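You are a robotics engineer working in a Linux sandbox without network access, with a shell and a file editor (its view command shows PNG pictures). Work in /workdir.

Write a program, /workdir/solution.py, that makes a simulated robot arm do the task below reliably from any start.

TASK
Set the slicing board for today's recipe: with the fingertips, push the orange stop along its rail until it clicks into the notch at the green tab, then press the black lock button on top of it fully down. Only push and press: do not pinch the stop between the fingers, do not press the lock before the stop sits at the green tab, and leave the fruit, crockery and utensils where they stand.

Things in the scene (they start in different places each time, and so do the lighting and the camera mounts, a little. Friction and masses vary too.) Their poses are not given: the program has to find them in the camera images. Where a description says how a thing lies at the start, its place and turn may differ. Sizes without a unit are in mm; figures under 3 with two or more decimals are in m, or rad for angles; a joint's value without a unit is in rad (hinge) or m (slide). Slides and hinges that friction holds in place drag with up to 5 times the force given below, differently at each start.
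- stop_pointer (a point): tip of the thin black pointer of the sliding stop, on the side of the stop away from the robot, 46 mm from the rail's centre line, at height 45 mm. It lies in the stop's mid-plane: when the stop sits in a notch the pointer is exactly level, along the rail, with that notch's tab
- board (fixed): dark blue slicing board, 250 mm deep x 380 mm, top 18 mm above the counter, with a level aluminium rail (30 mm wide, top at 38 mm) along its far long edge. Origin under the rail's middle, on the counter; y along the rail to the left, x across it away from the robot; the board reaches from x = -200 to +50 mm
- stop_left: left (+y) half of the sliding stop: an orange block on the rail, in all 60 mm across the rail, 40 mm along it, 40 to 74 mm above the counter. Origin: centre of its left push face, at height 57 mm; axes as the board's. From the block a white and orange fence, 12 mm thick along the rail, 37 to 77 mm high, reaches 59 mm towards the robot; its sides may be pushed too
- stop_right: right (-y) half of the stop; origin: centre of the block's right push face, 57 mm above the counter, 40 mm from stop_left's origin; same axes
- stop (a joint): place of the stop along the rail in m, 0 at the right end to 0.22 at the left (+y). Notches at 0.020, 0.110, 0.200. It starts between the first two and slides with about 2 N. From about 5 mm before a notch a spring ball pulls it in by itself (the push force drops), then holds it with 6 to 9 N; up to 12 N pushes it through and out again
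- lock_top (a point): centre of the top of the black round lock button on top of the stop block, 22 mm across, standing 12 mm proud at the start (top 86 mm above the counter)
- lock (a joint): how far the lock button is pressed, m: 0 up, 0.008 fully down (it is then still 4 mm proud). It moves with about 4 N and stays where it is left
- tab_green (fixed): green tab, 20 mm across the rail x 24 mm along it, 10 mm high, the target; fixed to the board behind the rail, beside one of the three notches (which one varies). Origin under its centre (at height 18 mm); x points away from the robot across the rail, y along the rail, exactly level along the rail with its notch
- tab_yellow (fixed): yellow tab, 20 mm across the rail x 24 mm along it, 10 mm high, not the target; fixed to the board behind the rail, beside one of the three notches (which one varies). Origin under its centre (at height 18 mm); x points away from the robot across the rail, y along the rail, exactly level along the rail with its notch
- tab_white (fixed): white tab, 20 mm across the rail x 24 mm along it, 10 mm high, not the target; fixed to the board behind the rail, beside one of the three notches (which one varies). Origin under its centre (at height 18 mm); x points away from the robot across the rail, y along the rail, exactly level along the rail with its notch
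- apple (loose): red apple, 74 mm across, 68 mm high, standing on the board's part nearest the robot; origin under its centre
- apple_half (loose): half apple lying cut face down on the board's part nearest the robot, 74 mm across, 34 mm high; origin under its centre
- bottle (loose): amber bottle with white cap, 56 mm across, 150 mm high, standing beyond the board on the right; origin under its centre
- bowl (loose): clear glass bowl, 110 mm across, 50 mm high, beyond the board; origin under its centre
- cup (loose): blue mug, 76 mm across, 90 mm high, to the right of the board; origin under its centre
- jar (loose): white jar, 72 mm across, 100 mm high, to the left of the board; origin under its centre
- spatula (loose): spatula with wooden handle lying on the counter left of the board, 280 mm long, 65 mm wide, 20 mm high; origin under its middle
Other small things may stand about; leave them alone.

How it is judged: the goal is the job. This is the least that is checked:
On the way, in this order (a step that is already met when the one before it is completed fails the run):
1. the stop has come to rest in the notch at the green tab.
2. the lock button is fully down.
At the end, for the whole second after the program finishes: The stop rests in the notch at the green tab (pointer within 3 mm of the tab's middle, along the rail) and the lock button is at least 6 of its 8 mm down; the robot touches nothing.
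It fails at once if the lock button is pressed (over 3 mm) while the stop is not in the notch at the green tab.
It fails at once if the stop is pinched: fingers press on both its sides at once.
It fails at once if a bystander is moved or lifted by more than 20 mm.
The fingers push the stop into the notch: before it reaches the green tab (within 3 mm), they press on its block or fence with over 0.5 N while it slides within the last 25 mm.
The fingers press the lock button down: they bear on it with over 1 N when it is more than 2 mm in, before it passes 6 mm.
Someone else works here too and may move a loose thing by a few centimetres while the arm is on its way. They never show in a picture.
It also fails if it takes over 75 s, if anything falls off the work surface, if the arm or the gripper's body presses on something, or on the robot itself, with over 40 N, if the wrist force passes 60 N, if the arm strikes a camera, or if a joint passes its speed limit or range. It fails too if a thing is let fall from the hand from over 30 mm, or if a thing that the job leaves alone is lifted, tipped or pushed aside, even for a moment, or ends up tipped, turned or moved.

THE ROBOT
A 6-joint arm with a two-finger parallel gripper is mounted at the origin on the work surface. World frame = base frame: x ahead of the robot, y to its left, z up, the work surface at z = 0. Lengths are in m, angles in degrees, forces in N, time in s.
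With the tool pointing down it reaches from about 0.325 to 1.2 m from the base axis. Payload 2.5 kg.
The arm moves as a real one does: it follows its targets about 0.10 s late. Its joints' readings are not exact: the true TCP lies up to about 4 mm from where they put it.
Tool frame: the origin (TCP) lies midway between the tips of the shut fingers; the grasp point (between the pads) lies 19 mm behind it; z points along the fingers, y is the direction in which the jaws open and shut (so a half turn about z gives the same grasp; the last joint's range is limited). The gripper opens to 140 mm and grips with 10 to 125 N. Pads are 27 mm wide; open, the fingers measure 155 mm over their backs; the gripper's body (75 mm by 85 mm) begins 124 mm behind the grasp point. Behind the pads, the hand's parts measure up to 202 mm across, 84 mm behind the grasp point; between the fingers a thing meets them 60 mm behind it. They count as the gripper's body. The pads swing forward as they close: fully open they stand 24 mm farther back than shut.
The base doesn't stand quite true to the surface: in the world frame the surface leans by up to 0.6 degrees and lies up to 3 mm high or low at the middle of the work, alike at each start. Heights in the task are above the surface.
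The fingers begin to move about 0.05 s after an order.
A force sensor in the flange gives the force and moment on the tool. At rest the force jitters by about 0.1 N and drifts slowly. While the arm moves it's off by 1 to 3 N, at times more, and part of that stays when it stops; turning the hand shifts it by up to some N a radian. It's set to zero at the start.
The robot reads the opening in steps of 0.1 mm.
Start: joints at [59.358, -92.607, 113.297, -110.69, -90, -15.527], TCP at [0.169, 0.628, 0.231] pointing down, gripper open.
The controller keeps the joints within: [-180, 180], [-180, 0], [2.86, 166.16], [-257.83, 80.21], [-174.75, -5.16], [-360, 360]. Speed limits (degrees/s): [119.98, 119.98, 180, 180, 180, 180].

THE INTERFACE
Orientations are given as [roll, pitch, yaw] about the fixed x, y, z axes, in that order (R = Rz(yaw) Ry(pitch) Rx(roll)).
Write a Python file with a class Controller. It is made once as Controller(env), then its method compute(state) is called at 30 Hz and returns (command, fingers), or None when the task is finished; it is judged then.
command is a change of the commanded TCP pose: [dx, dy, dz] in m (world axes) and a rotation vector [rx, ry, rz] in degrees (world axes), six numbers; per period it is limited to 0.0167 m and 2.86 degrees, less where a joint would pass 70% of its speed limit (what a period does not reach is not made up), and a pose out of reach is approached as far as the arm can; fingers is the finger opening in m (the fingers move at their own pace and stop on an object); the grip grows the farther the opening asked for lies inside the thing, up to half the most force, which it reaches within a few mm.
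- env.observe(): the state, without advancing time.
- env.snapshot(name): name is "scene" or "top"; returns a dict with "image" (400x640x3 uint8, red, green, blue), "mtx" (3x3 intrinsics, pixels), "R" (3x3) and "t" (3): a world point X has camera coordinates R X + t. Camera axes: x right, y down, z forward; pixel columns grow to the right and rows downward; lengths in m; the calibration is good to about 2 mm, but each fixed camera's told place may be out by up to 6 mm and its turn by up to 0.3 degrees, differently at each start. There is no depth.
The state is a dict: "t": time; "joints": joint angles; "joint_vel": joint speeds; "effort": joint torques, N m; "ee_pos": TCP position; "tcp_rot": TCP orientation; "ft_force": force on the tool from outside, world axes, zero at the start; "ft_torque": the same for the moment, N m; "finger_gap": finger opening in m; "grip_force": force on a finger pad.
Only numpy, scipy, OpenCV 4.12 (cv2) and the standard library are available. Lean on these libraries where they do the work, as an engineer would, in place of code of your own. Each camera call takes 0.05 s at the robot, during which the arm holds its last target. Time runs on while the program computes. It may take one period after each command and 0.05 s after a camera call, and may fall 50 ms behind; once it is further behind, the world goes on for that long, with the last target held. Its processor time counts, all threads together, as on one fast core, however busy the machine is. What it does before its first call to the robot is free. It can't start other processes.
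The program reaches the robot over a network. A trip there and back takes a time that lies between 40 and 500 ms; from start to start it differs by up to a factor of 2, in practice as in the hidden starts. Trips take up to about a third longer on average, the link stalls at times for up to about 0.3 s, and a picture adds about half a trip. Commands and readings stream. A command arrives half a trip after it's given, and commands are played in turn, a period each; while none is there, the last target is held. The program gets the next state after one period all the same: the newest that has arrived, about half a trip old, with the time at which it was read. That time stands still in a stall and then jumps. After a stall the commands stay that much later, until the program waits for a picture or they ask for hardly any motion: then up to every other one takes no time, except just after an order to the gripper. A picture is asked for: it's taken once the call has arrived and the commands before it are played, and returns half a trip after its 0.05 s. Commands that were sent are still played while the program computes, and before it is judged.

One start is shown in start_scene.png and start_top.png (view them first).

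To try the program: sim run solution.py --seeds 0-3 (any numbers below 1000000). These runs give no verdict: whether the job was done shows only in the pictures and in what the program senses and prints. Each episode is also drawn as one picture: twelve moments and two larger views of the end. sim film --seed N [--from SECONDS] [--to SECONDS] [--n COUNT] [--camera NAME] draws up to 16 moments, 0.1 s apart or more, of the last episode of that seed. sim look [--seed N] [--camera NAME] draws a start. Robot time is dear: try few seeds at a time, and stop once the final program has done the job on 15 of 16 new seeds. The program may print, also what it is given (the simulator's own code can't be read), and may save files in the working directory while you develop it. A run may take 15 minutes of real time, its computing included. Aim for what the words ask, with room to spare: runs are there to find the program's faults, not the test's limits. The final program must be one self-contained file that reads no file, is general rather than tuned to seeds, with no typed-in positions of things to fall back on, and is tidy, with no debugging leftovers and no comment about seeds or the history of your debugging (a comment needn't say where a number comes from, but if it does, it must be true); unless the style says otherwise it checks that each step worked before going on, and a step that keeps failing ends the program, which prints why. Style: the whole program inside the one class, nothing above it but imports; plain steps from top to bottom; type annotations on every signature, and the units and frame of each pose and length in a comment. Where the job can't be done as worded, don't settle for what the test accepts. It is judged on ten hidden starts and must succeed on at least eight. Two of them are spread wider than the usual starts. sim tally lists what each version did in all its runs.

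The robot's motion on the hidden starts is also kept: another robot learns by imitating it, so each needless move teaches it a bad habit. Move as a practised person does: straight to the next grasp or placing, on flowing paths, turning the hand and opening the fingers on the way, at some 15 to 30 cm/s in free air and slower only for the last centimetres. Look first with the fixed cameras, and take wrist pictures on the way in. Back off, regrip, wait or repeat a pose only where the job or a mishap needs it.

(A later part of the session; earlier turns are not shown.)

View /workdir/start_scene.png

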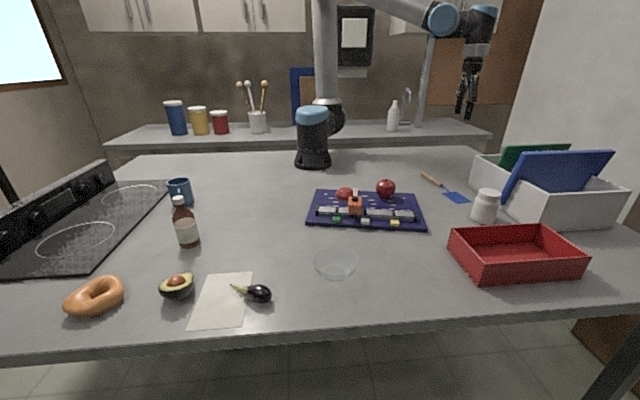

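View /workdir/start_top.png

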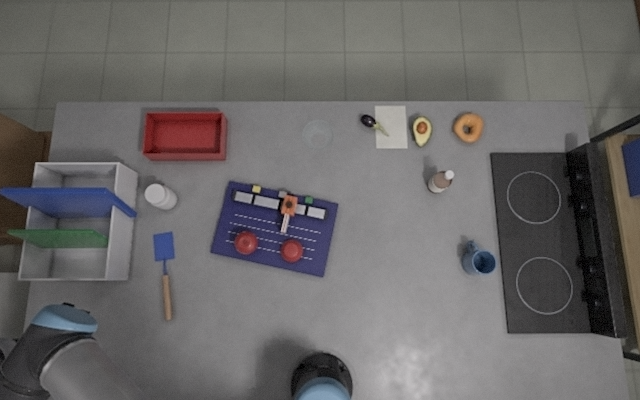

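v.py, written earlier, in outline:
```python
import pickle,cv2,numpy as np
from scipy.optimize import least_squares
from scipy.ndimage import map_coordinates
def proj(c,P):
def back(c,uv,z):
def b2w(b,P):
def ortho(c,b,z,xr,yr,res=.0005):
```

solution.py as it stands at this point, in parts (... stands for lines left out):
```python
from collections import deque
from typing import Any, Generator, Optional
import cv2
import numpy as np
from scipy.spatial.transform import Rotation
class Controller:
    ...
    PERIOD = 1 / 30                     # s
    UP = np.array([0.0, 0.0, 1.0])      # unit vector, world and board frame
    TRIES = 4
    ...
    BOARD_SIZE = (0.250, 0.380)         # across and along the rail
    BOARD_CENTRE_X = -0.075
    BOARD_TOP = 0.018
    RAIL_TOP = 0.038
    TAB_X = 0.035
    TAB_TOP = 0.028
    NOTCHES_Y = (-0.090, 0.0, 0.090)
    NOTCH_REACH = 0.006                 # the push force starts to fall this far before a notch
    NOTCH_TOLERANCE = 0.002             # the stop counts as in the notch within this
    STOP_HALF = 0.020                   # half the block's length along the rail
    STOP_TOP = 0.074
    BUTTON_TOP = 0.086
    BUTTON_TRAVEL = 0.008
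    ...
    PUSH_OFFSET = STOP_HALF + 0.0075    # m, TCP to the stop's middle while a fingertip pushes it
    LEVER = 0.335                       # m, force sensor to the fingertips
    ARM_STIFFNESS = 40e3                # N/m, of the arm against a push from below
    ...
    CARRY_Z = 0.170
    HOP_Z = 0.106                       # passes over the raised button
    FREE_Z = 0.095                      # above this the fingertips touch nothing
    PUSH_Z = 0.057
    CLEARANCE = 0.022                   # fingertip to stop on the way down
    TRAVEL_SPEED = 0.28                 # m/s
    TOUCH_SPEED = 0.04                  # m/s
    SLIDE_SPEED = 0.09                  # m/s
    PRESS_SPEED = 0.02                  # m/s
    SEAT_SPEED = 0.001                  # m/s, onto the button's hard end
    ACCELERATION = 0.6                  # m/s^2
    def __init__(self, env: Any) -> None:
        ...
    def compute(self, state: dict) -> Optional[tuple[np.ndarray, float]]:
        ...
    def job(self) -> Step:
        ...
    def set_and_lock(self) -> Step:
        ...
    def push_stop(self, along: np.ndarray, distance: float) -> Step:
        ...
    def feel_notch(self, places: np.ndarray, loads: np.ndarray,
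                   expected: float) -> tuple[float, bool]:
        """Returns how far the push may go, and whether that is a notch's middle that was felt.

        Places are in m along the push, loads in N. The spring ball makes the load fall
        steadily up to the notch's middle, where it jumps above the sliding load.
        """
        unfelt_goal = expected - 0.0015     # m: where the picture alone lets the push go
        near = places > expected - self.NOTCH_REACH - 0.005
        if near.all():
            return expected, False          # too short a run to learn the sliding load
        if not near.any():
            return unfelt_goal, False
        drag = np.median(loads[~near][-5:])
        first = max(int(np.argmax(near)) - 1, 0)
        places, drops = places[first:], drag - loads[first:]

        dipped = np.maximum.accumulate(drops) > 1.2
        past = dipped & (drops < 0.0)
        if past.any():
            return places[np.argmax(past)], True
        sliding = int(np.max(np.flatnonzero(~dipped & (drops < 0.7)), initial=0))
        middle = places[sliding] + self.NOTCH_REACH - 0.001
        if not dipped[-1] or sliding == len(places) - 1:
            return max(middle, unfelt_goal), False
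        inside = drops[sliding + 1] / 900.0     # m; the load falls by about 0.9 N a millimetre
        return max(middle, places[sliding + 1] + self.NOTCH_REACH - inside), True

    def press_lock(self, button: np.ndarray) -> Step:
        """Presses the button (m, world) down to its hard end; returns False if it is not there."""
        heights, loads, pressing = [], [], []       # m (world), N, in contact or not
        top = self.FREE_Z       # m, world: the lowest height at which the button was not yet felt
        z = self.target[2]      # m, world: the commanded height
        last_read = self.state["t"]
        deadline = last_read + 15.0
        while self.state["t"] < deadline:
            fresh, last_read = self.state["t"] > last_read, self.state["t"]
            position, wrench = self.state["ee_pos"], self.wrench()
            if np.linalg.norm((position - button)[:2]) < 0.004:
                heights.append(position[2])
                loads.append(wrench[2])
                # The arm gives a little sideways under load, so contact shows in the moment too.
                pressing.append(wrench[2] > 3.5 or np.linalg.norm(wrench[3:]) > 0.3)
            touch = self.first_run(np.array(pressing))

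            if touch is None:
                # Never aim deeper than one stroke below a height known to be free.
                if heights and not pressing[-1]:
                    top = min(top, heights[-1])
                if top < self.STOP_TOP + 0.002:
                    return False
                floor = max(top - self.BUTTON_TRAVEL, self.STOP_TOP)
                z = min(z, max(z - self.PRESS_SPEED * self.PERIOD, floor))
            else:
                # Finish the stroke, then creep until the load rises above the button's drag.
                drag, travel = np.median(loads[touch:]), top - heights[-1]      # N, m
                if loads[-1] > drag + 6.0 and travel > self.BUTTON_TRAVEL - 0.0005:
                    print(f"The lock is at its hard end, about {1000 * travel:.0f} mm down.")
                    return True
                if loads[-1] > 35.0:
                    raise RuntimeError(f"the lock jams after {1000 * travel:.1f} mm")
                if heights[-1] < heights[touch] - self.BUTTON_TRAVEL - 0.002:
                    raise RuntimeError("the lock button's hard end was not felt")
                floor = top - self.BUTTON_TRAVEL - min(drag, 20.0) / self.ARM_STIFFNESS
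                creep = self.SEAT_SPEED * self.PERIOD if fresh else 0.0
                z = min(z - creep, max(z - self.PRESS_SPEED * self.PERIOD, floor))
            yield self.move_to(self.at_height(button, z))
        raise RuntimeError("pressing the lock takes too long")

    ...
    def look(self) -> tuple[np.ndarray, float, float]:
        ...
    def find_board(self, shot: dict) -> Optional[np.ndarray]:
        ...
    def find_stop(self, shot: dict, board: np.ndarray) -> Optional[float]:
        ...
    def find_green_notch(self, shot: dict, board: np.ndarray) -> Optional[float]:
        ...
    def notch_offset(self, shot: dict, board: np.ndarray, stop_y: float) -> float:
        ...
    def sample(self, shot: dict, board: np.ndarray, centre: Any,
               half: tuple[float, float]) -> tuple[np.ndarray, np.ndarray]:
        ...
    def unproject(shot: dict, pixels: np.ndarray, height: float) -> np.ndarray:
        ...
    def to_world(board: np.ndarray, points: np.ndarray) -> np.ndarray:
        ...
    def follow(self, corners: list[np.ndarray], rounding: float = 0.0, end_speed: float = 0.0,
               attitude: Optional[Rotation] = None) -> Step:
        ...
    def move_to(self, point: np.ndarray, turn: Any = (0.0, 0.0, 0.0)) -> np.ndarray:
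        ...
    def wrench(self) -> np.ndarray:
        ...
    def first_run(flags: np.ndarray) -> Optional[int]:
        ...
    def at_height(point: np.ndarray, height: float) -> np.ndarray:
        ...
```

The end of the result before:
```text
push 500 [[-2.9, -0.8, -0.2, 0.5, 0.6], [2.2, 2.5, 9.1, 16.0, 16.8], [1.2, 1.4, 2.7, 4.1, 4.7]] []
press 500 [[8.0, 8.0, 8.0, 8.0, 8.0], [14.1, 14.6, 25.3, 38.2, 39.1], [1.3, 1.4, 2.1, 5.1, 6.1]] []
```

```bash
cd /workdir; python3 - <<'E'
s=open('solution.py').read()
a=s.index("        sliding = int(np.max"); b=s.index("    def press_lock")
s=s[:a]+'''        # The middle lies nearly a full reach beyond the last place where the stop slid freely.
        sliding = int(np.max(np.flatnonzero(~dipped & (drops < 0.7)), initial=0))
        middle = places[sliding] + self.NOTCH_REACH - 0.001
        if not dipped[-1]:
            return max(middle, unfelt_goal), False
        dip = int(np.argmax(dipped))
        inside = drops[dip] / 900.0         # m; the load falls by about 0.9 N a millimetre
        return max(middle, places[dip] + self.NOTCH_REACH - inside), True

'''+s[b:]
open('solution.py','w').write(s)
E
python3 model.py; cat solution.py
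```

```text
push 500 [[-1.1, -0.8, -0.0, 0.6, 1.2], [2.1, 2.6, 9.0, 16.3, 17.1], [1.3, 1.4, 2.7, 4.4, 5.8]] []
press 500 [[8.0, 8.0, 8.0, 8.0, 8.0], [12.5, 14.6, 25.1, 38.2, 39.3], [1.3, 1.4, 2.1, 4.9, 6.1]] []
from collections import deque
from typing import Any, Generator, Optional

import cv2
import numpy as np
from scipy.spatial.transform import Rotation


class Controller:
    """Pushes the stop into the notch at the green tab, then presses its lock button.

    The top camera gives the board, the stop and the green tab; the last millimetres
    are found by touch, with the shut fingertips. Readings arrive late, so a move in
    contact is only ever commanded as far as what has been felt shows to be safe.

    Lengths are in m, forces in N, times in s. World frame: the robot's base. Board
    frame: origin under the rail's middle, x across the rail away from the robot,
    y along it to the left, z up. A board pose is (x, y in m, yaw in rad), world frame.
    """

    # A step yields one command per period: TCP shift (m) and turn (degrees), world axes.
    Step = Generator[np.ndarray, None, Any]

    PERIOD = 1 / 30                     # s
    UP = np.array([0.0, 0.0, 1.0])      # unit vector, world and board frame
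    TRIES = 4

    # The slicing board: m, board frame.
    BOARD_SIZE = (0.250, 0.380)         # across and along the rail
    BOARD_CENTRE_X = -0.075
    BOARD_TOP = 0.018
    RAIL_TOP = 0.038
    TAB_X = 0.035
    TAB_TOP = 0.028
    NOTCHES_Y = (-0.090, 0.0, 0.090)
    NOTCH_REACH = 0.006                 # the push force starts to fall this far before a notch
    NOTCH_TOLERANCE = 0.002             # the stop counts as in the notch within this
    STOP_HALF = 0.020                   # half the block's length along the rail
    STOP_TOP = 0.074
    BUTTON_TOP = 0.086
    BUTTON_TRAVEL = 0.008

    # The hand.
    PUSH_OFFSET = STOP_HALF + 0.0075    # m, TCP to the stop's middle while a fingertip pushes it
    LEVER = 0.335                       # m, force sensor to the fingertips
    ARM_STIFFNESS = 40e3                # N/m, of the arm against a push from below

    # The motion: heights of the TCP and gaps in m, world frame.
    CARRY_Z = 0.170
    HOP_Z = 0.106                       # passes over the raised button
    FREE_Z = 0.095                      # above this the fingertips touch nothing
    PUSH_Z = 0.057
    CLEARANCE = 0.022                   # fingertip to stop on the way down
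    TRAVEL_SPEED = 0.28                 # m/s
    TOUCH_SPEED = 0.04                  # m/s
    SLIDE_SPEED = 0.09                  # m/s
    PRESS_SPEED = 0.02                  # m/s
    SEAT_SPEED = 0.001                  # m/s, onto the button's hard end
    ACCELERATION = 0.6                  # m/s^2

    def __init__(self, env: Any) -> None:
        self.env = env
        self.state = env.observe()
        self.home = np.array(self.state["ee_pos"])      # m, world; out of the top camera's way
        self.target = self.home.copy()                  # commanded TCP position, m, world
        self.attitude = Rotation.from_euler("xyz", self.state["tcp_rot"], degrees=True)  # world
        self.free_wrenches = deque([np.zeros(6)], maxlen=9)     # N and N m, world axes
        self.steps = self.job()

    def compute(self, state: dict) -> Optional[tuple[np.ndarray, float]]:
        self.state = state
        if state["ee_pos"][2] > self.FREE_Z:
            self.free_wrenches.append(np.r_[state["ft_force"], state["ft_torque"]])
        command = next(self.steps, None)
        return None if command is None else (command, 0.0)

    # ------------------------------------------------------------------ the job

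    def job(self) -> Step:
        """Does the task, says how it ended and lifts the hand clear."""
        try:
            yield from self.set_and_lock()
            print("Done: the stop is in the notch at the green tab and the lock is down.")
        except RuntimeError as reason:
            print(f"Gave up: {reason}.")
        if self.target[2] < self.CARRY_Z:
            yield from self.follow([self.at_height(self.target, self.CARRY_Z)])

    def set_and_lock(self) -> Step:
        """The steps of the task; after one that fails they start over from a new picture."""
        for _ in range(self.TRIES):
            # 1. Find the board, the stop and the green tab.
            board, stop_y, notch_y = self.look()
            distance = abs(notch_y - stop_y)    # m
            print(f"The stop is {1000 * distance:.1f} mm from the notch at the green tab.")
            stop = self.to_world(board, np.array([0.0, stop_y, self.PUSH_Z]))   # m, world
            rail = np.array([-np.sin(board[2]), np.cos(board[2]), 0.0])         # unit, world
            along = np.copysign(1.0, notch_y - stop_y) * rail                   # towards the tab
            # World frame: pointing down, jaws along the rail, so the pads' width lies across it.
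            attitude = Rotation.from_euler("xyz", [np.pi, 0.0, board[2]])

            if distance > self.NOTCH_TOLERANCE:
                # 2. Come down beside the stop, on the side away from the green tab.
                beside = stop - (self.PUSH_OFFSET + self.CLEARANCE) * along     # m, world
                yield from self.follow(
                    [self.at_height(beside, self.CARRY_Z), beside, beside + 0.010 * along],
                    rounding=0.07, end_speed=self.TOUCH_SPEED, attitude=attitude)

                # 3. Push it until it clicks in.
                clicked = yield from self.push_stop(along, distance)
                clear = self.target - 0.006 * along + 0.012 * self.UP           # m, world
                if not clicked:
                    trouble = "the stop was not felt to click into the notch"
                    print(f"Backing off: {trouble}.")
                    yield from self.follow([clear, self.at_height(clear, self.CARRY_Z), self.home],
                                           rounding=0.06)
                    continue

                # 4. Hop over the button (m, world), whose place the push has shown.
                button = self.at_height(self.target + self.PUSH_OFFSET * along, self.FREE_Z)
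                yield from self.follow(
                    [clear, self.at_height(clear, self.HOP_Z), self.at_height(button, self.HOP_Z),
                     button], rounding=0.016, end_speed=self.PRESS_SPEED)
            else:
                # An earlier try has left the stop in the notch: straight to the button (m, world).
                button = self.at_height(stop, self.FREE_Z)
                yield from self.follow([self.at_height(button, self.CARRY_Z), button],
                                       rounding=0.06, end_speed=self.PRESS_SPEED, attitude=attitude)

            # 5. Press the lock fully down.
            if (yield from self.press_lock(button)):
                return
            trouble = "the lock button was not felt under the fingertips"
            print(f"Backing off: {trouble}.")
            yield from self.follow([self.at_height(button, self.CARRY_Z), self.home], rounding=0.06)
        raise RuntimeError(f"{trouble} ({self.TRIES} tries)")

    def push_stop(self, along: np.ndarray, distance: float) -> Step:
        """Slides the stop `distance` (m) along a unit vector (world); returns whether it clicked.

        Places are TCP positions along the push, in m from where this step begins.
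        """
        start = self.target.copy()
        places, loads = [], []          # m, N
        sent, speed = 0.0, self.TOUCH_SPEED
        deadline = self.state["t"] + 12.0
        while self.state["t"] < deadline:
            # The moment shows the push force with far less noise than the force reading.
            places.append((self.state["ee_pos"] - start) @ along)
            loads.append(self.wrench()[3:] @ np.cross(self.UP, along) / self.LEVER)
            if loads[-1] > 30.0:
                return False
            touch = self.first_run(np.array(loads) > 1.2)

            if touch is None:
                if places[-1] > 2 * self.CLEARANCE:
                    return False
                goal, top_speed = max(places[-1], 0.0) + distance, self.TOUCH_SPEED
            else:
                # The finger met the stop between two readings, which brackets the notch.
                nearest = places[max(touch - 1, 0)] + distance
                farthest = places[touch] + distance
                goal, felt = self.feel_notch(np.array(places[touch:]), np.array(loads[touch:]),
                                             nearest)
                goal = goal if felt else min(goal, farthest + 0.005)
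                top_speed = self.SLIDE_SPEED
                if sent >= goal and places[-1] > goal - 0.0015:
                    return felt and sent - goal < self.NOTCH_TOLERANCE

            # Ease off towards the goal, so that the click is felt before the finger gets there.
            speed = min(top_speed, speed + self.ACCELERATION * self.PERIOD,
                        0.006 + max(goal - sent, 0.0) / 0.35)
            sent = max(sent, min(sent + speed * self.PERIOD, goal))
            yield self.move_to(start + sent * along)
        return False

    def feel_notch(self, places: np.ndarray, loads: np.ndarray,
                   expected: float) -> tuple[float, bool]:
        """Returns how far the push may go, and whether that is a notch's middle that was felt.

        Places are in m along the push, loads in N. The spring ball makes the load fall
        steadily up to the notch's middle, where it jumps above the sliding load.
        """
        unfelt_goal = expected - 0.0015     # m: where the picture alone lets the push go
        near = places > expected - self.NOTCH_REACH - 0.005
        if near.all():
            return expected, False          # too short a run to learn the sliding load
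        if not near.any():
            return unfelt_goal, False
        drag = np.median(loads[~near][-5:])
        first = max(int(np.argmax(near)) - 1, 0)
        places, drops = places[first:], drag - loads[first:]

        dipped = np.maximum.accumulate(drops) > 1.2
        past = dipped & (drops < 0.0)
        if past.any():
            return places[np.argmax(past)], True
        # The middle lies nearly a full reach beyond the last place where the stop slid freely.
        sliding = int(np.max(np.flatnonzero(~dipped & (drops < 0.7)), initial=0))
        middle = places[sliding] + self.NOTCH_REACH - 0.001
        if not dipped[-1]:
            return max(middle, unfelt_goal), False
        dip = int(np.argmax(dipped))
        inside = drops[dip] / 900.0         # m; the load falls by about 0.9 N a millimetre
        return max(middle, places[dip] + self.NOTCH_REACH - inside), True

    def press_lock(self, button: np.ndarray) -> Step:
        """Presses the button (m, world) down to its hard end; returns False if it is not there."""
        heights, loads, pressing = [], [], []       # m (world), N, in contact or not
        top = self.FREE_Z       # m, world: the lowest height at which the button was not yet felt
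        z = self.target[2]      # m, world: the commanded height
        last_read = self.state["t"]
        deadline = last_read + 15.0
        while self.state["t"] < deadline:
            fresh, last_read = self.state["t"] > last_read, self.state["t"]
            position, wrench = self.state["ee_pos"], self.wrench()
            if np.linalg.norm((position - button)[:2]) < 0.004:
                heights.append(position[2])
                loads.append(wrench[2])
                # The arm gives a little sideways under load, so contact shows in the moment too.
                pressing.append(wrench[2] > 3.5 or np.linalg.norm(wrench[3:]) > 0.3)
            touch = self.first_run(np.array(pressing))

            if touch is None:
                # Never aim deeper than one stroke below a height known to be free.
                if heights and not pressing[-1]:
                    top = min(top, heights[-1])
                if top < self.STOP_TOP + 0.002:
                    return False
                floor = max(top - self.BUTTON_TRAVEL, self.STOP_TOP)
                z = min(z, max(z - self.PRESS_SPEED * self.PERIOD, floor))
            else:
                # Finish the stroke, then creep until the load rises above the button's drag.
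                drag, travel = np.median(loads[touch:]), top - heights[-1]      # N, m
                if loads[-1] > drag + 6.0 and travel > self.BUTTON_TRAVEL - 0.0005:
                    print(f"The lock is at its hard end, about {1000 * travel:.0f} mm down.")
                    return True
                if loads[-1] > 35.0:
                    raise RuntimeError(f"the lock jams after {1000 * travel:.1f} mm")
                if heights[-1] < heights[touch] - self.BUTTON_TRAVEL - 0.002:
                    raise RuntimeError("the lock button's hard end was not felt")
                floor = top - self.BUTTON_TRAVEL - min(drag, 20.0) / self.ARM_STIFFNESS
                creep = self.SEAT_SPEED * self.PERIOD if fresh else 0.0
                z = min(z - creep, max(z - self.PRESS_SPEED * self.PERIOD, floor))
            yield self.move_to(self.at_height(button, z))
        raise RuntimeError("pressing the lock takes too long")

    # -------------------------------------------------------------------- seeing

    def look(self) -> tuple[np.ndarray, float, float]:
        """Returns the board pose and the y of the stop and of the green notch (m, board frame)."""
        for _ in range(self.TRIES):
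            shot = self.env.snapshot("top")
            board = self.find_board(shot)
            stop_y = None if board is None else self.find_stop(shot, board)
            if stop_y is None:
                missing = "board" if board is None else "stop"
                continue
            notch_y = self.find_green_notch(shot, board)
            if notch_y is None:         # the stop can hide a tab from above
                notch_y = self.find_green_notch(self.env.snapshot("scene"), board)
            if notch_y is not None:
                return board, stop_y, notch_y + self.notch_offset(shot, board, stop_y)
            missing = "green tab"
        raise RuntimeError(f"the {missing} cannot be found in the pictures")

    def find_board(self, shot: dict) -> Optional[np.ndarray]:
        """Returns the pose of the dark blue rectangle that has the board's size."""
        red, green, blue = cv2.split(cv2.GaussianBlur(shot["image"].astype(np.float32), (0, 0), 0.8))
        blueness = (blue - np.maximum(red, green)) / (red + green + blue + 30.0)
        blueness = cv2.resize(blueness, None, fx=2, fy=2)
        best, best_misfit = None, 0.020     # m
        for level in (0.03, 0.045, 0.06, 0.08):
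            outlines, _ = cv2.findContours((blueness > level).astype(np.uint8),
                                           cv2.RETR_EXTERNAL, cv2.CHAIN_APPROX_SIMPLE)
            for outline in outlines:
                if cv2.contourArea(outline) < 8000:
                    continue
                points = self.unproject(shot, outline[:, 0] / 2 - 0.25, self.BOARD_TOP)
                (x, y), size, angle = cv2.minAreaRect(points[:, :2].astype(np.float32))
                misfit = np.abs(np.sort(size) - self.BOARD_SIZE).max()
                if misfit < best_misfit:
                    across = angle if size[0] < size[1] else angle + 90.0
                    yaw = np.radians((across + 90.0) % 180.0 - 90.0)    # away from the robot
                    best = np.array([x - self.BOARD_CENTRE_X * np.cos(yaw),
                                     y - self.BOARD_CENTRE_X * np.sin(yaw), yaw])
                    best_misfit = misfit
        return best

    def find_stop(self, shot: dict, board: np.ndarray) -> Optional[float]:
        """Returns the y (m, board frame) of the black button on the orange block."""
        points, colours = self.sample(shot, board, (0.0, 0.0, self.STOP_TOP), (0.022, 0.150))
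        red, green, blue = colours.T
        orange = (red > 1.25 * green) & (green > 1.1 * blue)
        if orange.sum() < 500:
            return None
        stop_y = float(np.median(points[orange, 1]))
        centre = np.array([0.0, stop_y, self.BUTTON_TOP - 0.003])
        for _ in range(4):
            points, colours = self.sample(shot, board, centre, (0.015, 0.015))
            red = colours[:, 0]
            dark = np.clip(np.percentile(red, [5, 90]).mean() - red, 0.0, None)
            dark *= np.linalg.norm(points - centre, axis=1) < 0.015
            centre = np.average(points, axis=0, weights=dark + 1e-6)
        return float(centre[1]) if abs(centre[1] - stop_y) < 0.008 else None

    def find_green_notch(self, shot: dict, board: np.ndarray) -> Optional[float]:
        """Returns the y (m, board frame) of the notch whose tab is clearly the greenest."""
        _, rail = self.sample(shot, board, (0.0, 0.0, self.RAIL_TOP), (0.008, 0.140))
        tint = np.median((rail + 1) / (rail + 1).mean(axis=1, keepdims=True), axis=0)
        scores = []
        for notch_y in self.NOTCHES_Y:
            _, colours = self.sample(shot, board, (self.TAB_X, notch_y, self.TAB_TOP), (0.02, 0.03))
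            red, green, blue = (colours / tint).T
            scores.append(np.sort(green - np.maximum(red, blue))[-80:].mean())
        runner_up, best = sorted(scores)[-2:]
        return self.NOTCHES_Y[int(np.argmax(scores))] if best > runner_up + 10.0 else None

    def notch_offset(self, shot: dict, board: np.ndarray, stop_y: float) -> float:
        """Returns how far (m, board y) the rail's black notch marks lie from where `board` puts them."""
        offsets = []
        for notch_y in self.NOTCHES_Y:
            if abs(notch_y - stop_y) > self.STOP_HALF + 0.020:
                points, colours = self.sample(shot, board, (0.0, notch_y, self.RAIL_TOP), (0.009, 0.010))
                grey = colours.mean(axis=1)
                dark = np.clip(np.percentile(grey, [5, 70]).mean() - grey, 0.0, None)
                offsets.append(np.average(points[:, 1], weights=dark + 1e-6) - notch_y)
        return float(np.mean(offsets))

    def sample(self, shot: dict, board: np.ndarray, centre: Any,
               half: tuple[float, float]) -> tuple[np.ndarray, np.ndarray]:
        """Returns a level 1 mm grid of points (m, board frame) about `centre`, and their colours."""
        x, y = np.meshgrid(*(np.linspace(-h, h, round(2000 * h) + 1) for h in half))
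        points = np.stack([x, y, np.zeros_like(x)], axis=-1) + centre
        rays = (self.to_world(board, points) @ shot["R"].T + shot["t"]) @ shot["mtx"].T
        pixels = (rays[..., :2] / rays[..., 2:]).astype(np.float32)
        colours = cv2.remap(shot["image"], pixels, None, cv2.INTER_LINEAR)
        return points.reshape(-1, 3), colours.reshape(-1, 3).astype(float)

    @staticmethod
    def unproject(shot: dict, pixels: np.ndarray, height: float) -> np.ndarray:
        """Returns the points (m, world) at `height` (m, world) that the pixels show."""
        eye = -shot["R"].T @ shot["t"]
        rays = np.c_[pixels, np.ones(len(pixels))] @ np.linalg.inv(shot["mtx"]).T @ shot["R"]
        return eye + rays * (height - eye[2]) / rays[:, 2:]

    @staticmethod
    def to_world(board: np.ndarray, points: np.ndarray) -> np.ndarray:
        """Takes points (m) from the board frame to the world frame."""
        return points @ Rotation.from_euler("z", board[2]).as_matrix().T + [board[0], board[1], 0.0]

    # -------------------------------------------------------- moving and feeling

    def follow(self, corners: list[np.ndarray], rounding: float = 0.0, end_speed: float = 0.0,
               attitude: Optional[Rotation] = None) -> Step:
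        """Moves from rest through `corners` (m, world), each rounded over up to `rounding` (m).

        It ends at `end_speed` (m/s) and turns the hand to `attitude` (world) on the way.
        """
        # The path: straight legs joined by parabolas, resampled every half millimetre or less.
        corners = [self.target] + corners
        path = [corners[0]]
        u = np.linspace(0.0, 1.0, 200)[:, None]
        for i in range(1, len(corners) - 1):
            back, ahead = path[-1] - corners[i], corners[i + 1] - corners[i]
            share = 0.95 if i == len(corners) - 2 else 0.6
            back = back * min(rounding / np.linalg.norm(back), 0.95)
            ahead = ahead * min(rounding / np.linalg.norm(ahead), share)
            path.extend(corners[i] + (1 - u) ** 2 * back + u ** 2 * ahead)
        path = np.array(path + [corners[-1]])
        lengths = np.r_[0.0, np.cumsum(np.linalg.norm(np.diff(path, axis=0), axis=1))]
        arc, pitch = np.linspace(0.0, lengths[-1], int(lengths[-1] / 0.0005) + 3, retstep=True)
        path = np.column_stack([np.interp(arc, lengths, axis) for axis in path.T])

        # The pace: as fast as the bends and the two ends allow.
        bend = np.linalg.norm(np.gradient(np.gradient(path, pitch, axis=0), pitch, axis=0), axis=1)
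        squares = np.minimum(self.TRAVEL_SPEED ** 2, self.ACCELERATION / (bend + 1e-6))
        squares[[0, -1]] = 0.0, end_speed ** 2
        gain = 2 * self.ACCELERATION * arc
        squares = np.minimum.accumulate(squares - gain) + gain
        squares = np.minimum.accumulate((squares + gain)[::-1])[::-1] - gain
        speeds = np.sqrt(np.maximum(squares, 0.0))
        times = np.r_[0.0, np.cumsum(2 * pitch / (speeds[:-1] + speeds[1:]))]

        # The turn is over before the last part of the way.
        turn = np.zeros(3)      # degrees, world axes
        if attitude is not None:
            turn = (attitude * self.attitude.inv()).as_rotvec(degrees=True)
            self.attitude = attitude
        ticks = np.linspace(0.0, times[-1], int(times[-1] / self.PERIOD) + 2)
        turned = 0.5 - 0.5 * np.cos(np.pi * np.minimum(ticks / (0.75 * times[-1]), 1.0))
        for tick, part in zip(ticks[1:], np.diff(turned)):
            point = np.array([np.interp(tick, times, axis) for axis in path.T])
            yield self.move_to(point, part * turn)

    def move_to(self, point: np.ndarray, turn: Any = (0.0, 0.0, 0.0)) -> np.ndarray:
        """Returns the command to `point` (m, world) with a `turn` (degrees, world axes)."""
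        shift, self.target = point - self.target, point
        return np.r_[shift, turn]

    def wrench(self) -> np.ndarray:
        """Returns the force (N) and moment (N m) on the tool, world axes, less those in free air."""
        reading = np.r_[self.state["ft_force"], self.state["ft_torque"]]
        return reading - np.median(self.free_wrenches, axis=0)

    @staticmethod
    def first_run(flags: np.ndarray) -> Optional[int]:
        """Returns the index at which three true flags in a row first begin."""
        runs = np.flatnonzero(flags[:-2] * flags[1:-1] * flags[2:])
        return int(runs[0]) if len(runs) else None

    @staticmethod
    def at_height(point: np.ndarray, height: float) -> np.ndarray:
        """Returns `point` (m, world) moved straight up or down to `height` (m, world)."""
        return np.array([point[0], point[1], height])
```

```bash
cd /workdir; sim run solution.py --seeds 2000-2007 | grep -v drawn;  sim run solution.py --seeds 2008-2015 | grep -v drawn; ls pics | grep _20
```

```bash
cd /workdir; cat > endchk.py <<'E'
import pickle,glob,cv2,numpy as np
from solution import Controller as C
from v import proj,b2w
c=C.__new__(C);T=[]
for fn in sorted(glob.glob('data/r*.pkl')):
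    info,_=pickle.load(open(fn,'rb'));b,sy,ny=info['look'];s=info['end']
    # vertical plane through the stop's far face; the tab is shown from its own depth
    Y,Z=np.meshgrid(np.linspace(ny+.05,ny-.05,300)[::-1],np.linspace(.11,0,330))
    X=np.where(Z>.036,.030,.042)
    uv=proj(s,b2w(b,np.stack([X,Y,Z],-1))).astype(np.float32)
    T.append(cv2.remap(s['image'],uv,None,cv2.INTER_CUBIC)[...,::-1])
cv2.imwrite('z.png',np.vstack([np.hstack(T[:6]),np.hstack(T[6:12])]))
E
python3 endchk.py
```

View /workdir/z.png

```text
seed 2000: ran (10.74 s)
  peaks (forces smoothed over 0.04 s; joint_speed as a share of its limit): {'wrist_N': 24.84, 'joint_speed': 0.31}
  printed:
    The stop is 61.4 mm from the notch at the green tab.
    The lock is at its hard end, about 8 mm down.
    Done: the stop is in the notch at the green tab and the lock is down.
seed 2001: ran (13.2 s)
  peaks (forces smoothed over 0.04 s; joint_speed as a share of its limit): {'wrist_N': 17.87, 'joint_speed': 0.27}
  printed:
    The stop is 121.5 mm from the notch at the green tab.
    The lock is at its hard end, about 9 mm down.
    Done: the stop is in the notch at the green tab and the lock is down.
seed 2002: ran (11.21 s)
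  peaks (forces smoothed over 0.04 s; joint_speed as a share of its limit): {'wrist_N': 20.43, 'joint_speed': 0.29}
  printed:
    The stop is 30.0 mm from the notch at the green tab.
    The lock is at its hard end, about 9 mm down.
    Done: the stop is in the notch at the green tab and the lock is down.
seed 2003: ran (11.84 s)
  peaks (forces smoothed over 0.04 s; joint_speed as a share of its limit): {'wrist_N': 26.69, 'joint_speed': 0.27}
  printed:
    The stop is 145.0 mm from the notch at the green tab.
    The lock is at its hard end, about 9 mm down.
    Done: the stop is in the notch at the green tab and the lock is down.
seed 2004: ran (12.3 s)
  peaks (forces smoothed over 0.04 s; joint_speed as a share of its limit): {'wrist_N': 25.55, 'joint_speed': 0.28}
  printed:
    The stop is 120.4 mm from the notch at the green tab.
    The lock is at its hard end, about 8 mm down.
    Done: the stop is in the notch at the green tab and the lock is down.
seed 2005: ran (12.08 s)
  peaks (forces smoothed over 0.04 s; joint_speed as a share of its limit): {'wrist_N': 20.87, 'joint_speed': 0.27}
  printed:
    The stop is 120.6 mm from the notch at the green tab.
    The lock is at its hard end, about 9 mm down.
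    Done: the stop is in the notch at the green tab and the lock is down.
seed 2006: ran (11.54 s)
  peaks (forces smoothed over 0.04 s; joint_speed as a share of its limit): {'wrist_N': 23.82, 'joint_speed': 0.31}
  printed:
    The stop is 48.2 mm from the notch at the green tab.
    The lock is at its hard end, about 9 mm down.
    Done: the stop is in the notch at the green tab and the lock is down.
seed 2007: ran (10.47 s)
  peaks (forces smoothed over 0.04 s; joint_speed as a share of its limit): {'wrist_N': 18.49, 'joint_speed': 0.33}
  printed:
    The stop is 43.1 mm from the notch at the green tab.
    The lock is at its hard end, about 8 mm down.
    Done: the stop is in the notch at the green tab and the lock is down.
8 run
seed 2008: ran (11.87 s)
  peaks (forces smoothed over 0.04 s; joint_speed as a share of its limit): {'wrist_N': 27.73, 'joint_speed': 0.31}
  printed:
    The stop is 50.0 mm from the notch at the green tab.
    The lock is at its hard end, about 9 mm down.
    Done: the stop is in the notch at the green tab and the lock is down.
seed 2009: ran (12.12 s)
  peaks (forces smoothed over 0.04 s; joint_speed as a share of its limit): {'wrist_N': 26.65, 'joint_speed': 0.37}
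  printed:
    The stop is 144.5 mm from the notch at the green tab.
    The lock is at its hard end, about 8 mm down.
    Done: the stop is in the notch at the green tab and the lock is down.
seed 2010: ran (12.94 s)
  peaks (forces smoothed over 0.04 s; joint_speed as a share of its limit): {'wrist_N': 22.96, 'joint_speed': 0.29}
  printed:
    The stop is 140.0 mm from the notch at the green tab.
    The lock is at its hard end, about 9 mm down.
    Done: the stop is in the notch at the green tab and the lock is down.
seed 2011: ran (12.45 s)
  peaks (forces smoothed over 0.04 s; joint_speed as a share of its limit): {'wrist_N': 19.35, 'joint_speed': 0.32}
  printed:
    The stop is 119.3 mm from the notch at the green tab.
    The lock is at its hard end, about 9 mm down.
    Done: the stop is in the notch at the green tab and the lock is down.
seed 2012: ran (13.02 s)
  peaks (forces smoothed over 0.04 s; joint_speed as a share of its limit): {'wrist_N': 25.92, 'joint_speed': 0.33}
  printed:
    The stop is 148.5 mm from the notch at the green tab.
    The lock is at its hard end, about 8 mm down.
    Done: the stop is in the notch at the green tab and the lock is down.
seed 2013: ran (13.23 s)
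  peaks (forces smoothed over 0.04 s; joint_speed as a share of its limit): {'wrist_N': 26.76, 'joint_speed': 0.29}
  printed:
    The stop is 144.1 mm from the notch at the green tab.
    The lock is at its hard end, about 8 mm down.
    Done: the stop is in the notch at the green tab and the lock is down.
seed 2014: ran (12.57 s)
  peaks (forces smoothed over 0.04 s; joint_speed as a share of its limit): {'wrist_N': 24.61, 'joint_speed': 0.32}
  printed:
    The stop is 123.9 mm from the notch at the green tab.
    The lock is at its hard end, about 9 mm down.
    Done: the stop is in the notch at the green tab and the lock is down.
seed 2015: ran (12.04 s)
  peaks (forces smoothed over 0.04 s; joint_speed as a share of its limit): {'wrist_N': 26.04, 'joint_speed': 0.34}
  printed:
    The stop is 46.2 mm from the notch at the green tab.
    The lock is at its hard end, about 9 mm down.
    Done: the stop is in the notch at the green tab and the lock is down.
8 run
film_32_2000.png
film_32_2001.png
film_32_2002.png
film_32_2003.png
film_32_2004.png
film_32_2005.png
film_32_2006.png
film_32_2007.png
film_40_2008.png
film_40_2009.png
film_40_2010.png
film_40_2011.png
film_40_2012.png
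film_40_2013.png
film_40_2014.png
film_40_2015.png
```

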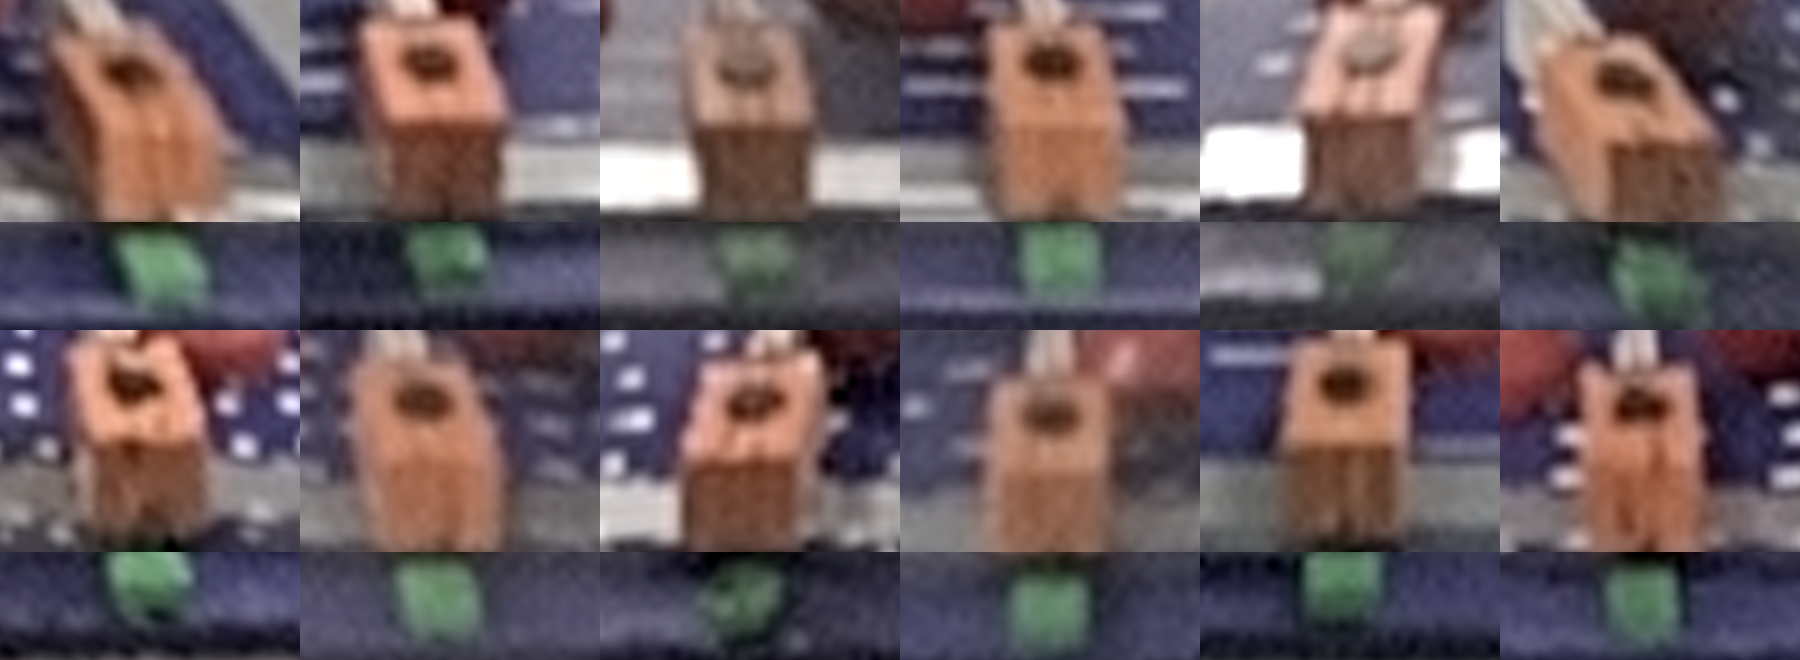

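```bash
cd /workdir; python3 - <<'E'
import cv2,glob,numpy as np
T=[]
for f in sorted(glob.glob('pics/film_*_20??.png')):
    im=cv2.imread(f);e=im[675:,600:][150:290,190:430];s=cv2.resize(im[:225,:300],None,fx=2,fy=2)[150:290,190:430]
    T.append(cv2.resize(np.vstack([s,e]),None,fx=2,fy=1.8,interpolation=cv2.INTER_CUBIC))
cv2.imwrite('z.png',np.vstack([np.hstack(T[r:r+4]) for r in range(0,16,4)]))
E
sim tally
```

View /workdir/z.png

```text
version 1, cap.py: 6 runs, on seeds 0-5; peak wrist force 0 N, highest fall 0 mm, largest shift of a thing to be left alone 0 mm
version 2, exp.py: 1 runs, on seeds 3; peak wrist force 62 N, highest fall 0 mm, largest shift of a thing to be left alone 0 mm
version 3, exp.py: 1 runs, on seeds 3; peak wrist force 56 N, highest fall 0 mm, largest shift of a thing to be left alone 0 mm
version 4, dev.py: 4 runs, on seeds 0-3; peak wrist force 26 N, highest fall 0 mm, largest shift of a thing to be left alone 0 mm
version 5, dev.py: 6 runs, on seeds 4-9; peak wrist force 26 N, highest fall 0 mm, largest shift of a thing to be left alone 0 mm
version 6, fault.py: 1 runs, on seeds 10; peak wrist force 26 N, highest fall 0 mm, largest shift of a thing to be left alone 0 mm
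version 7, dev.py: 5 runs, on seeds 11-15; peak wrist force 29 N, highest fall 0 mm, largest shift of a thing to be left alone 0 mm
version 8, solution.py as it stands: 16 runs, on seeds 2000-2015; peak wrist force 28 N, highest fall 0 mm, largest shift of a thing to be left alone 0 mm
```

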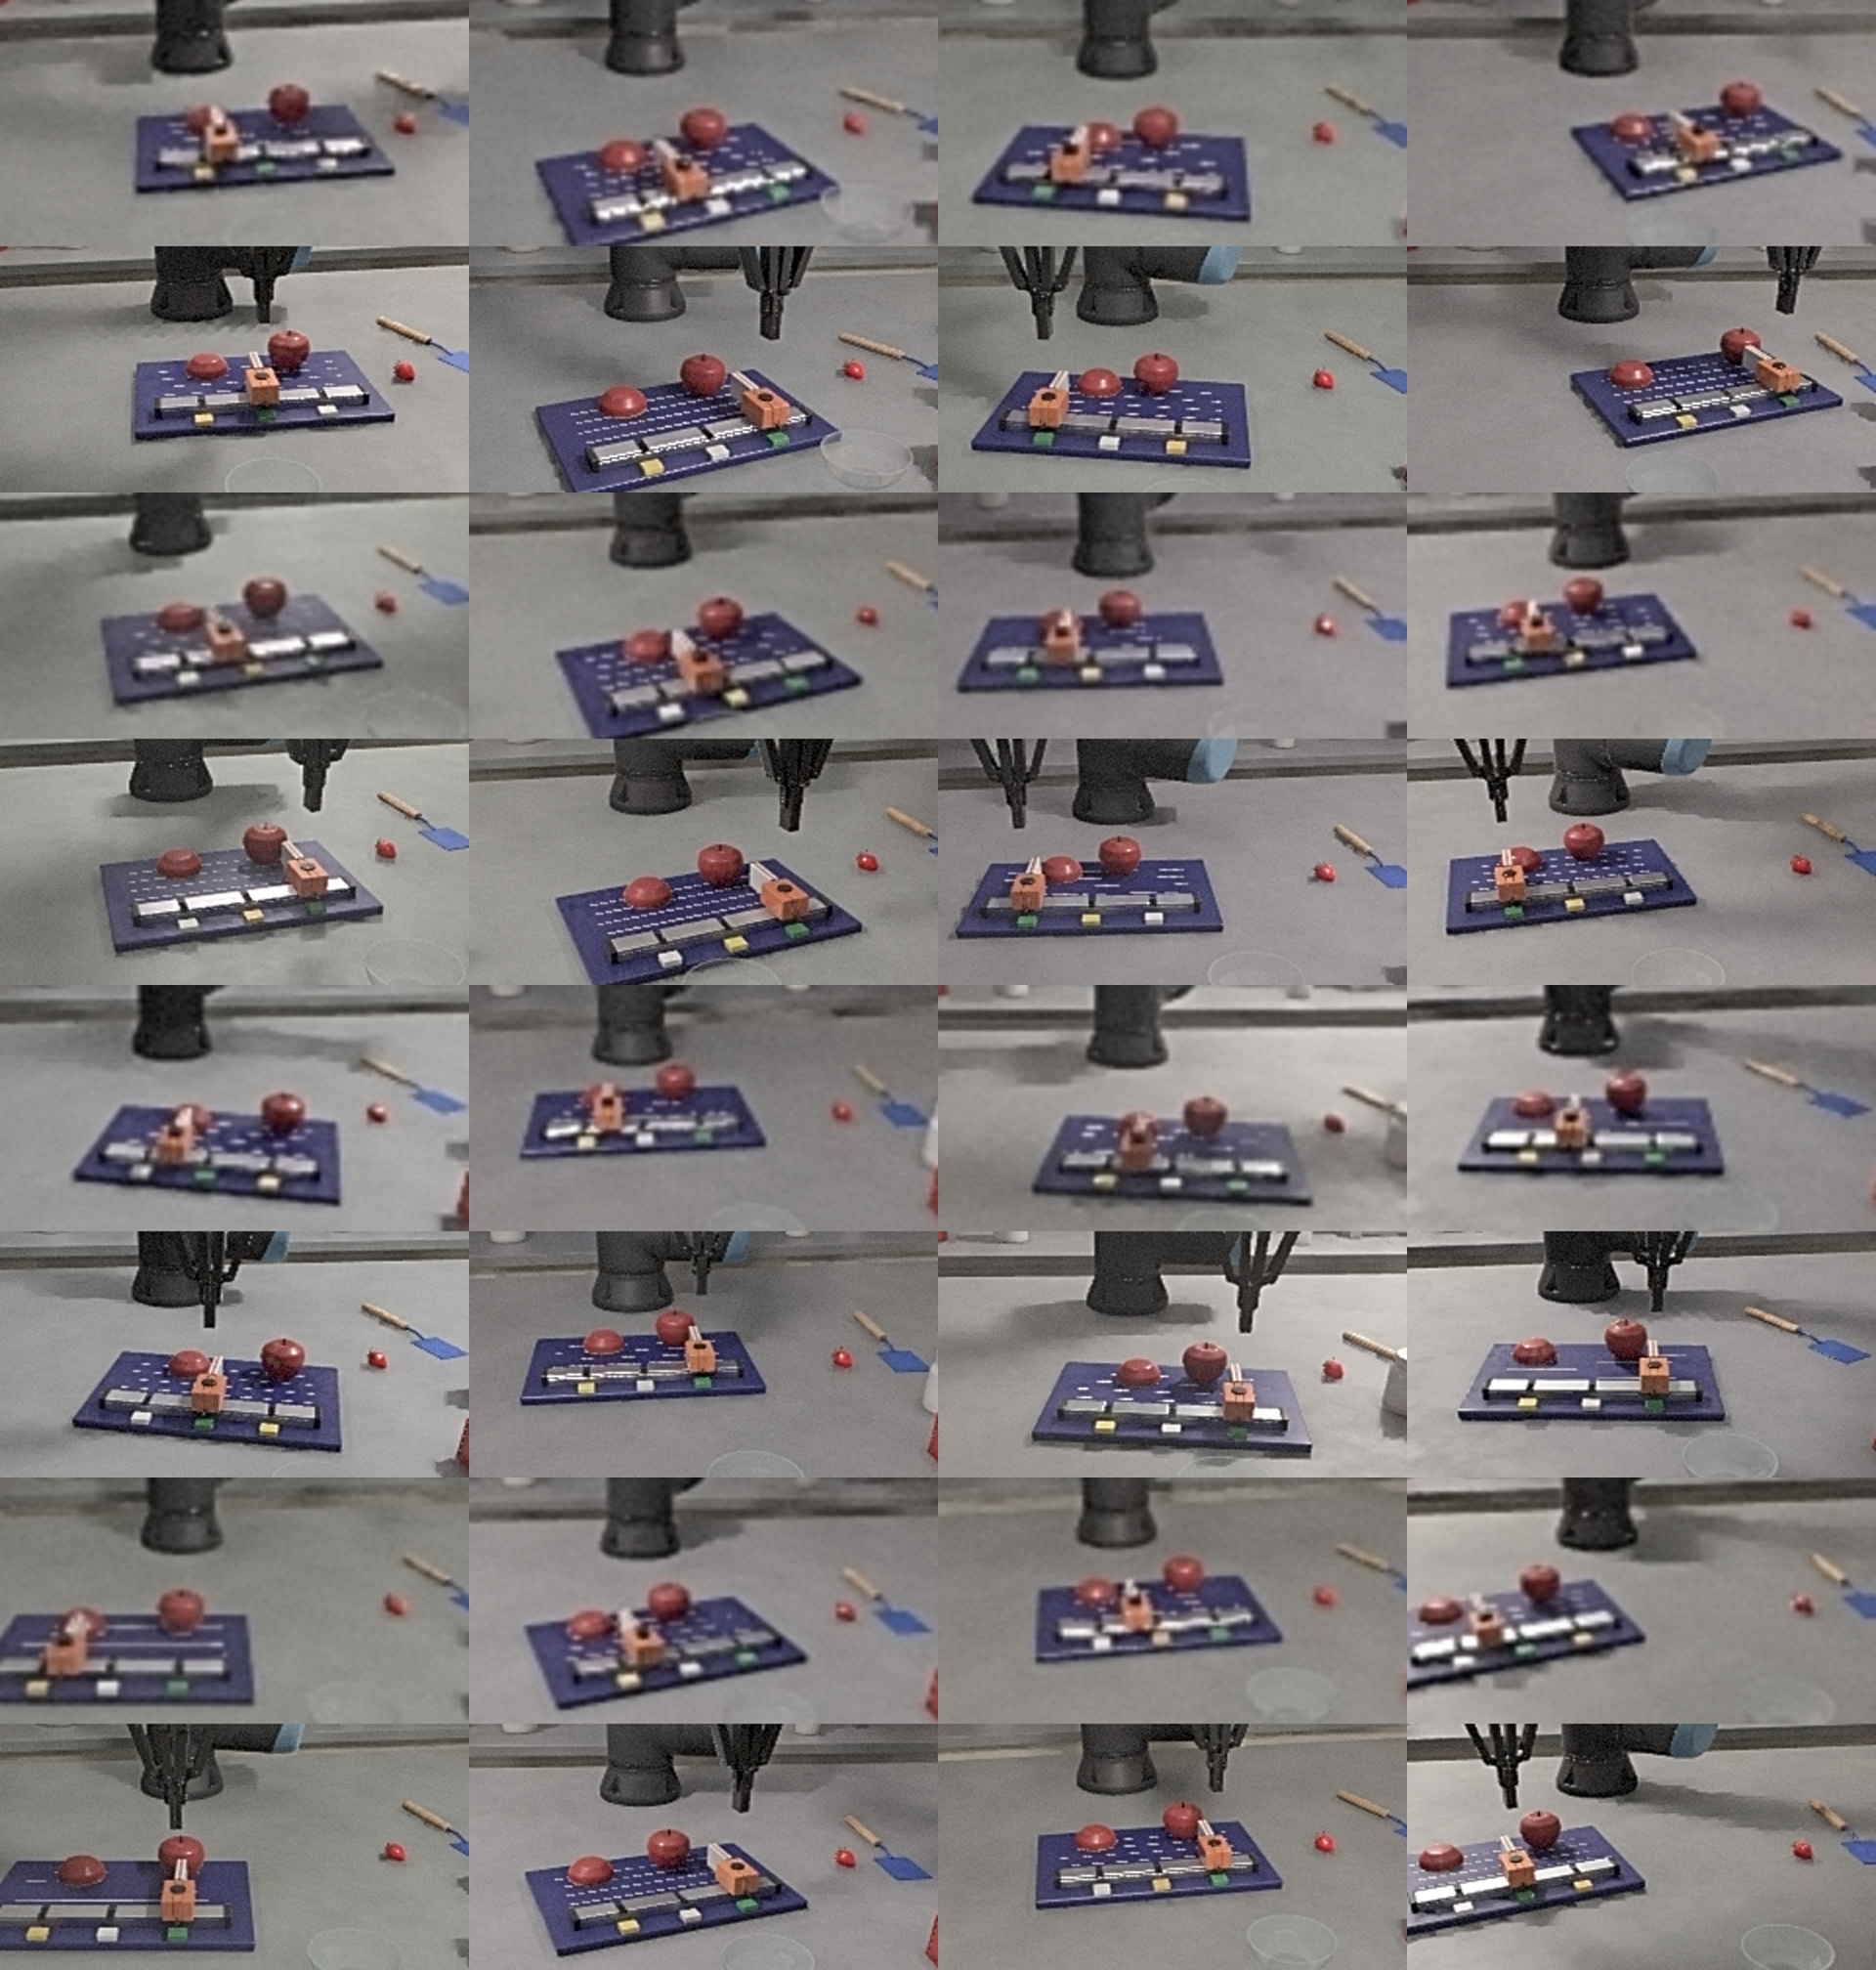

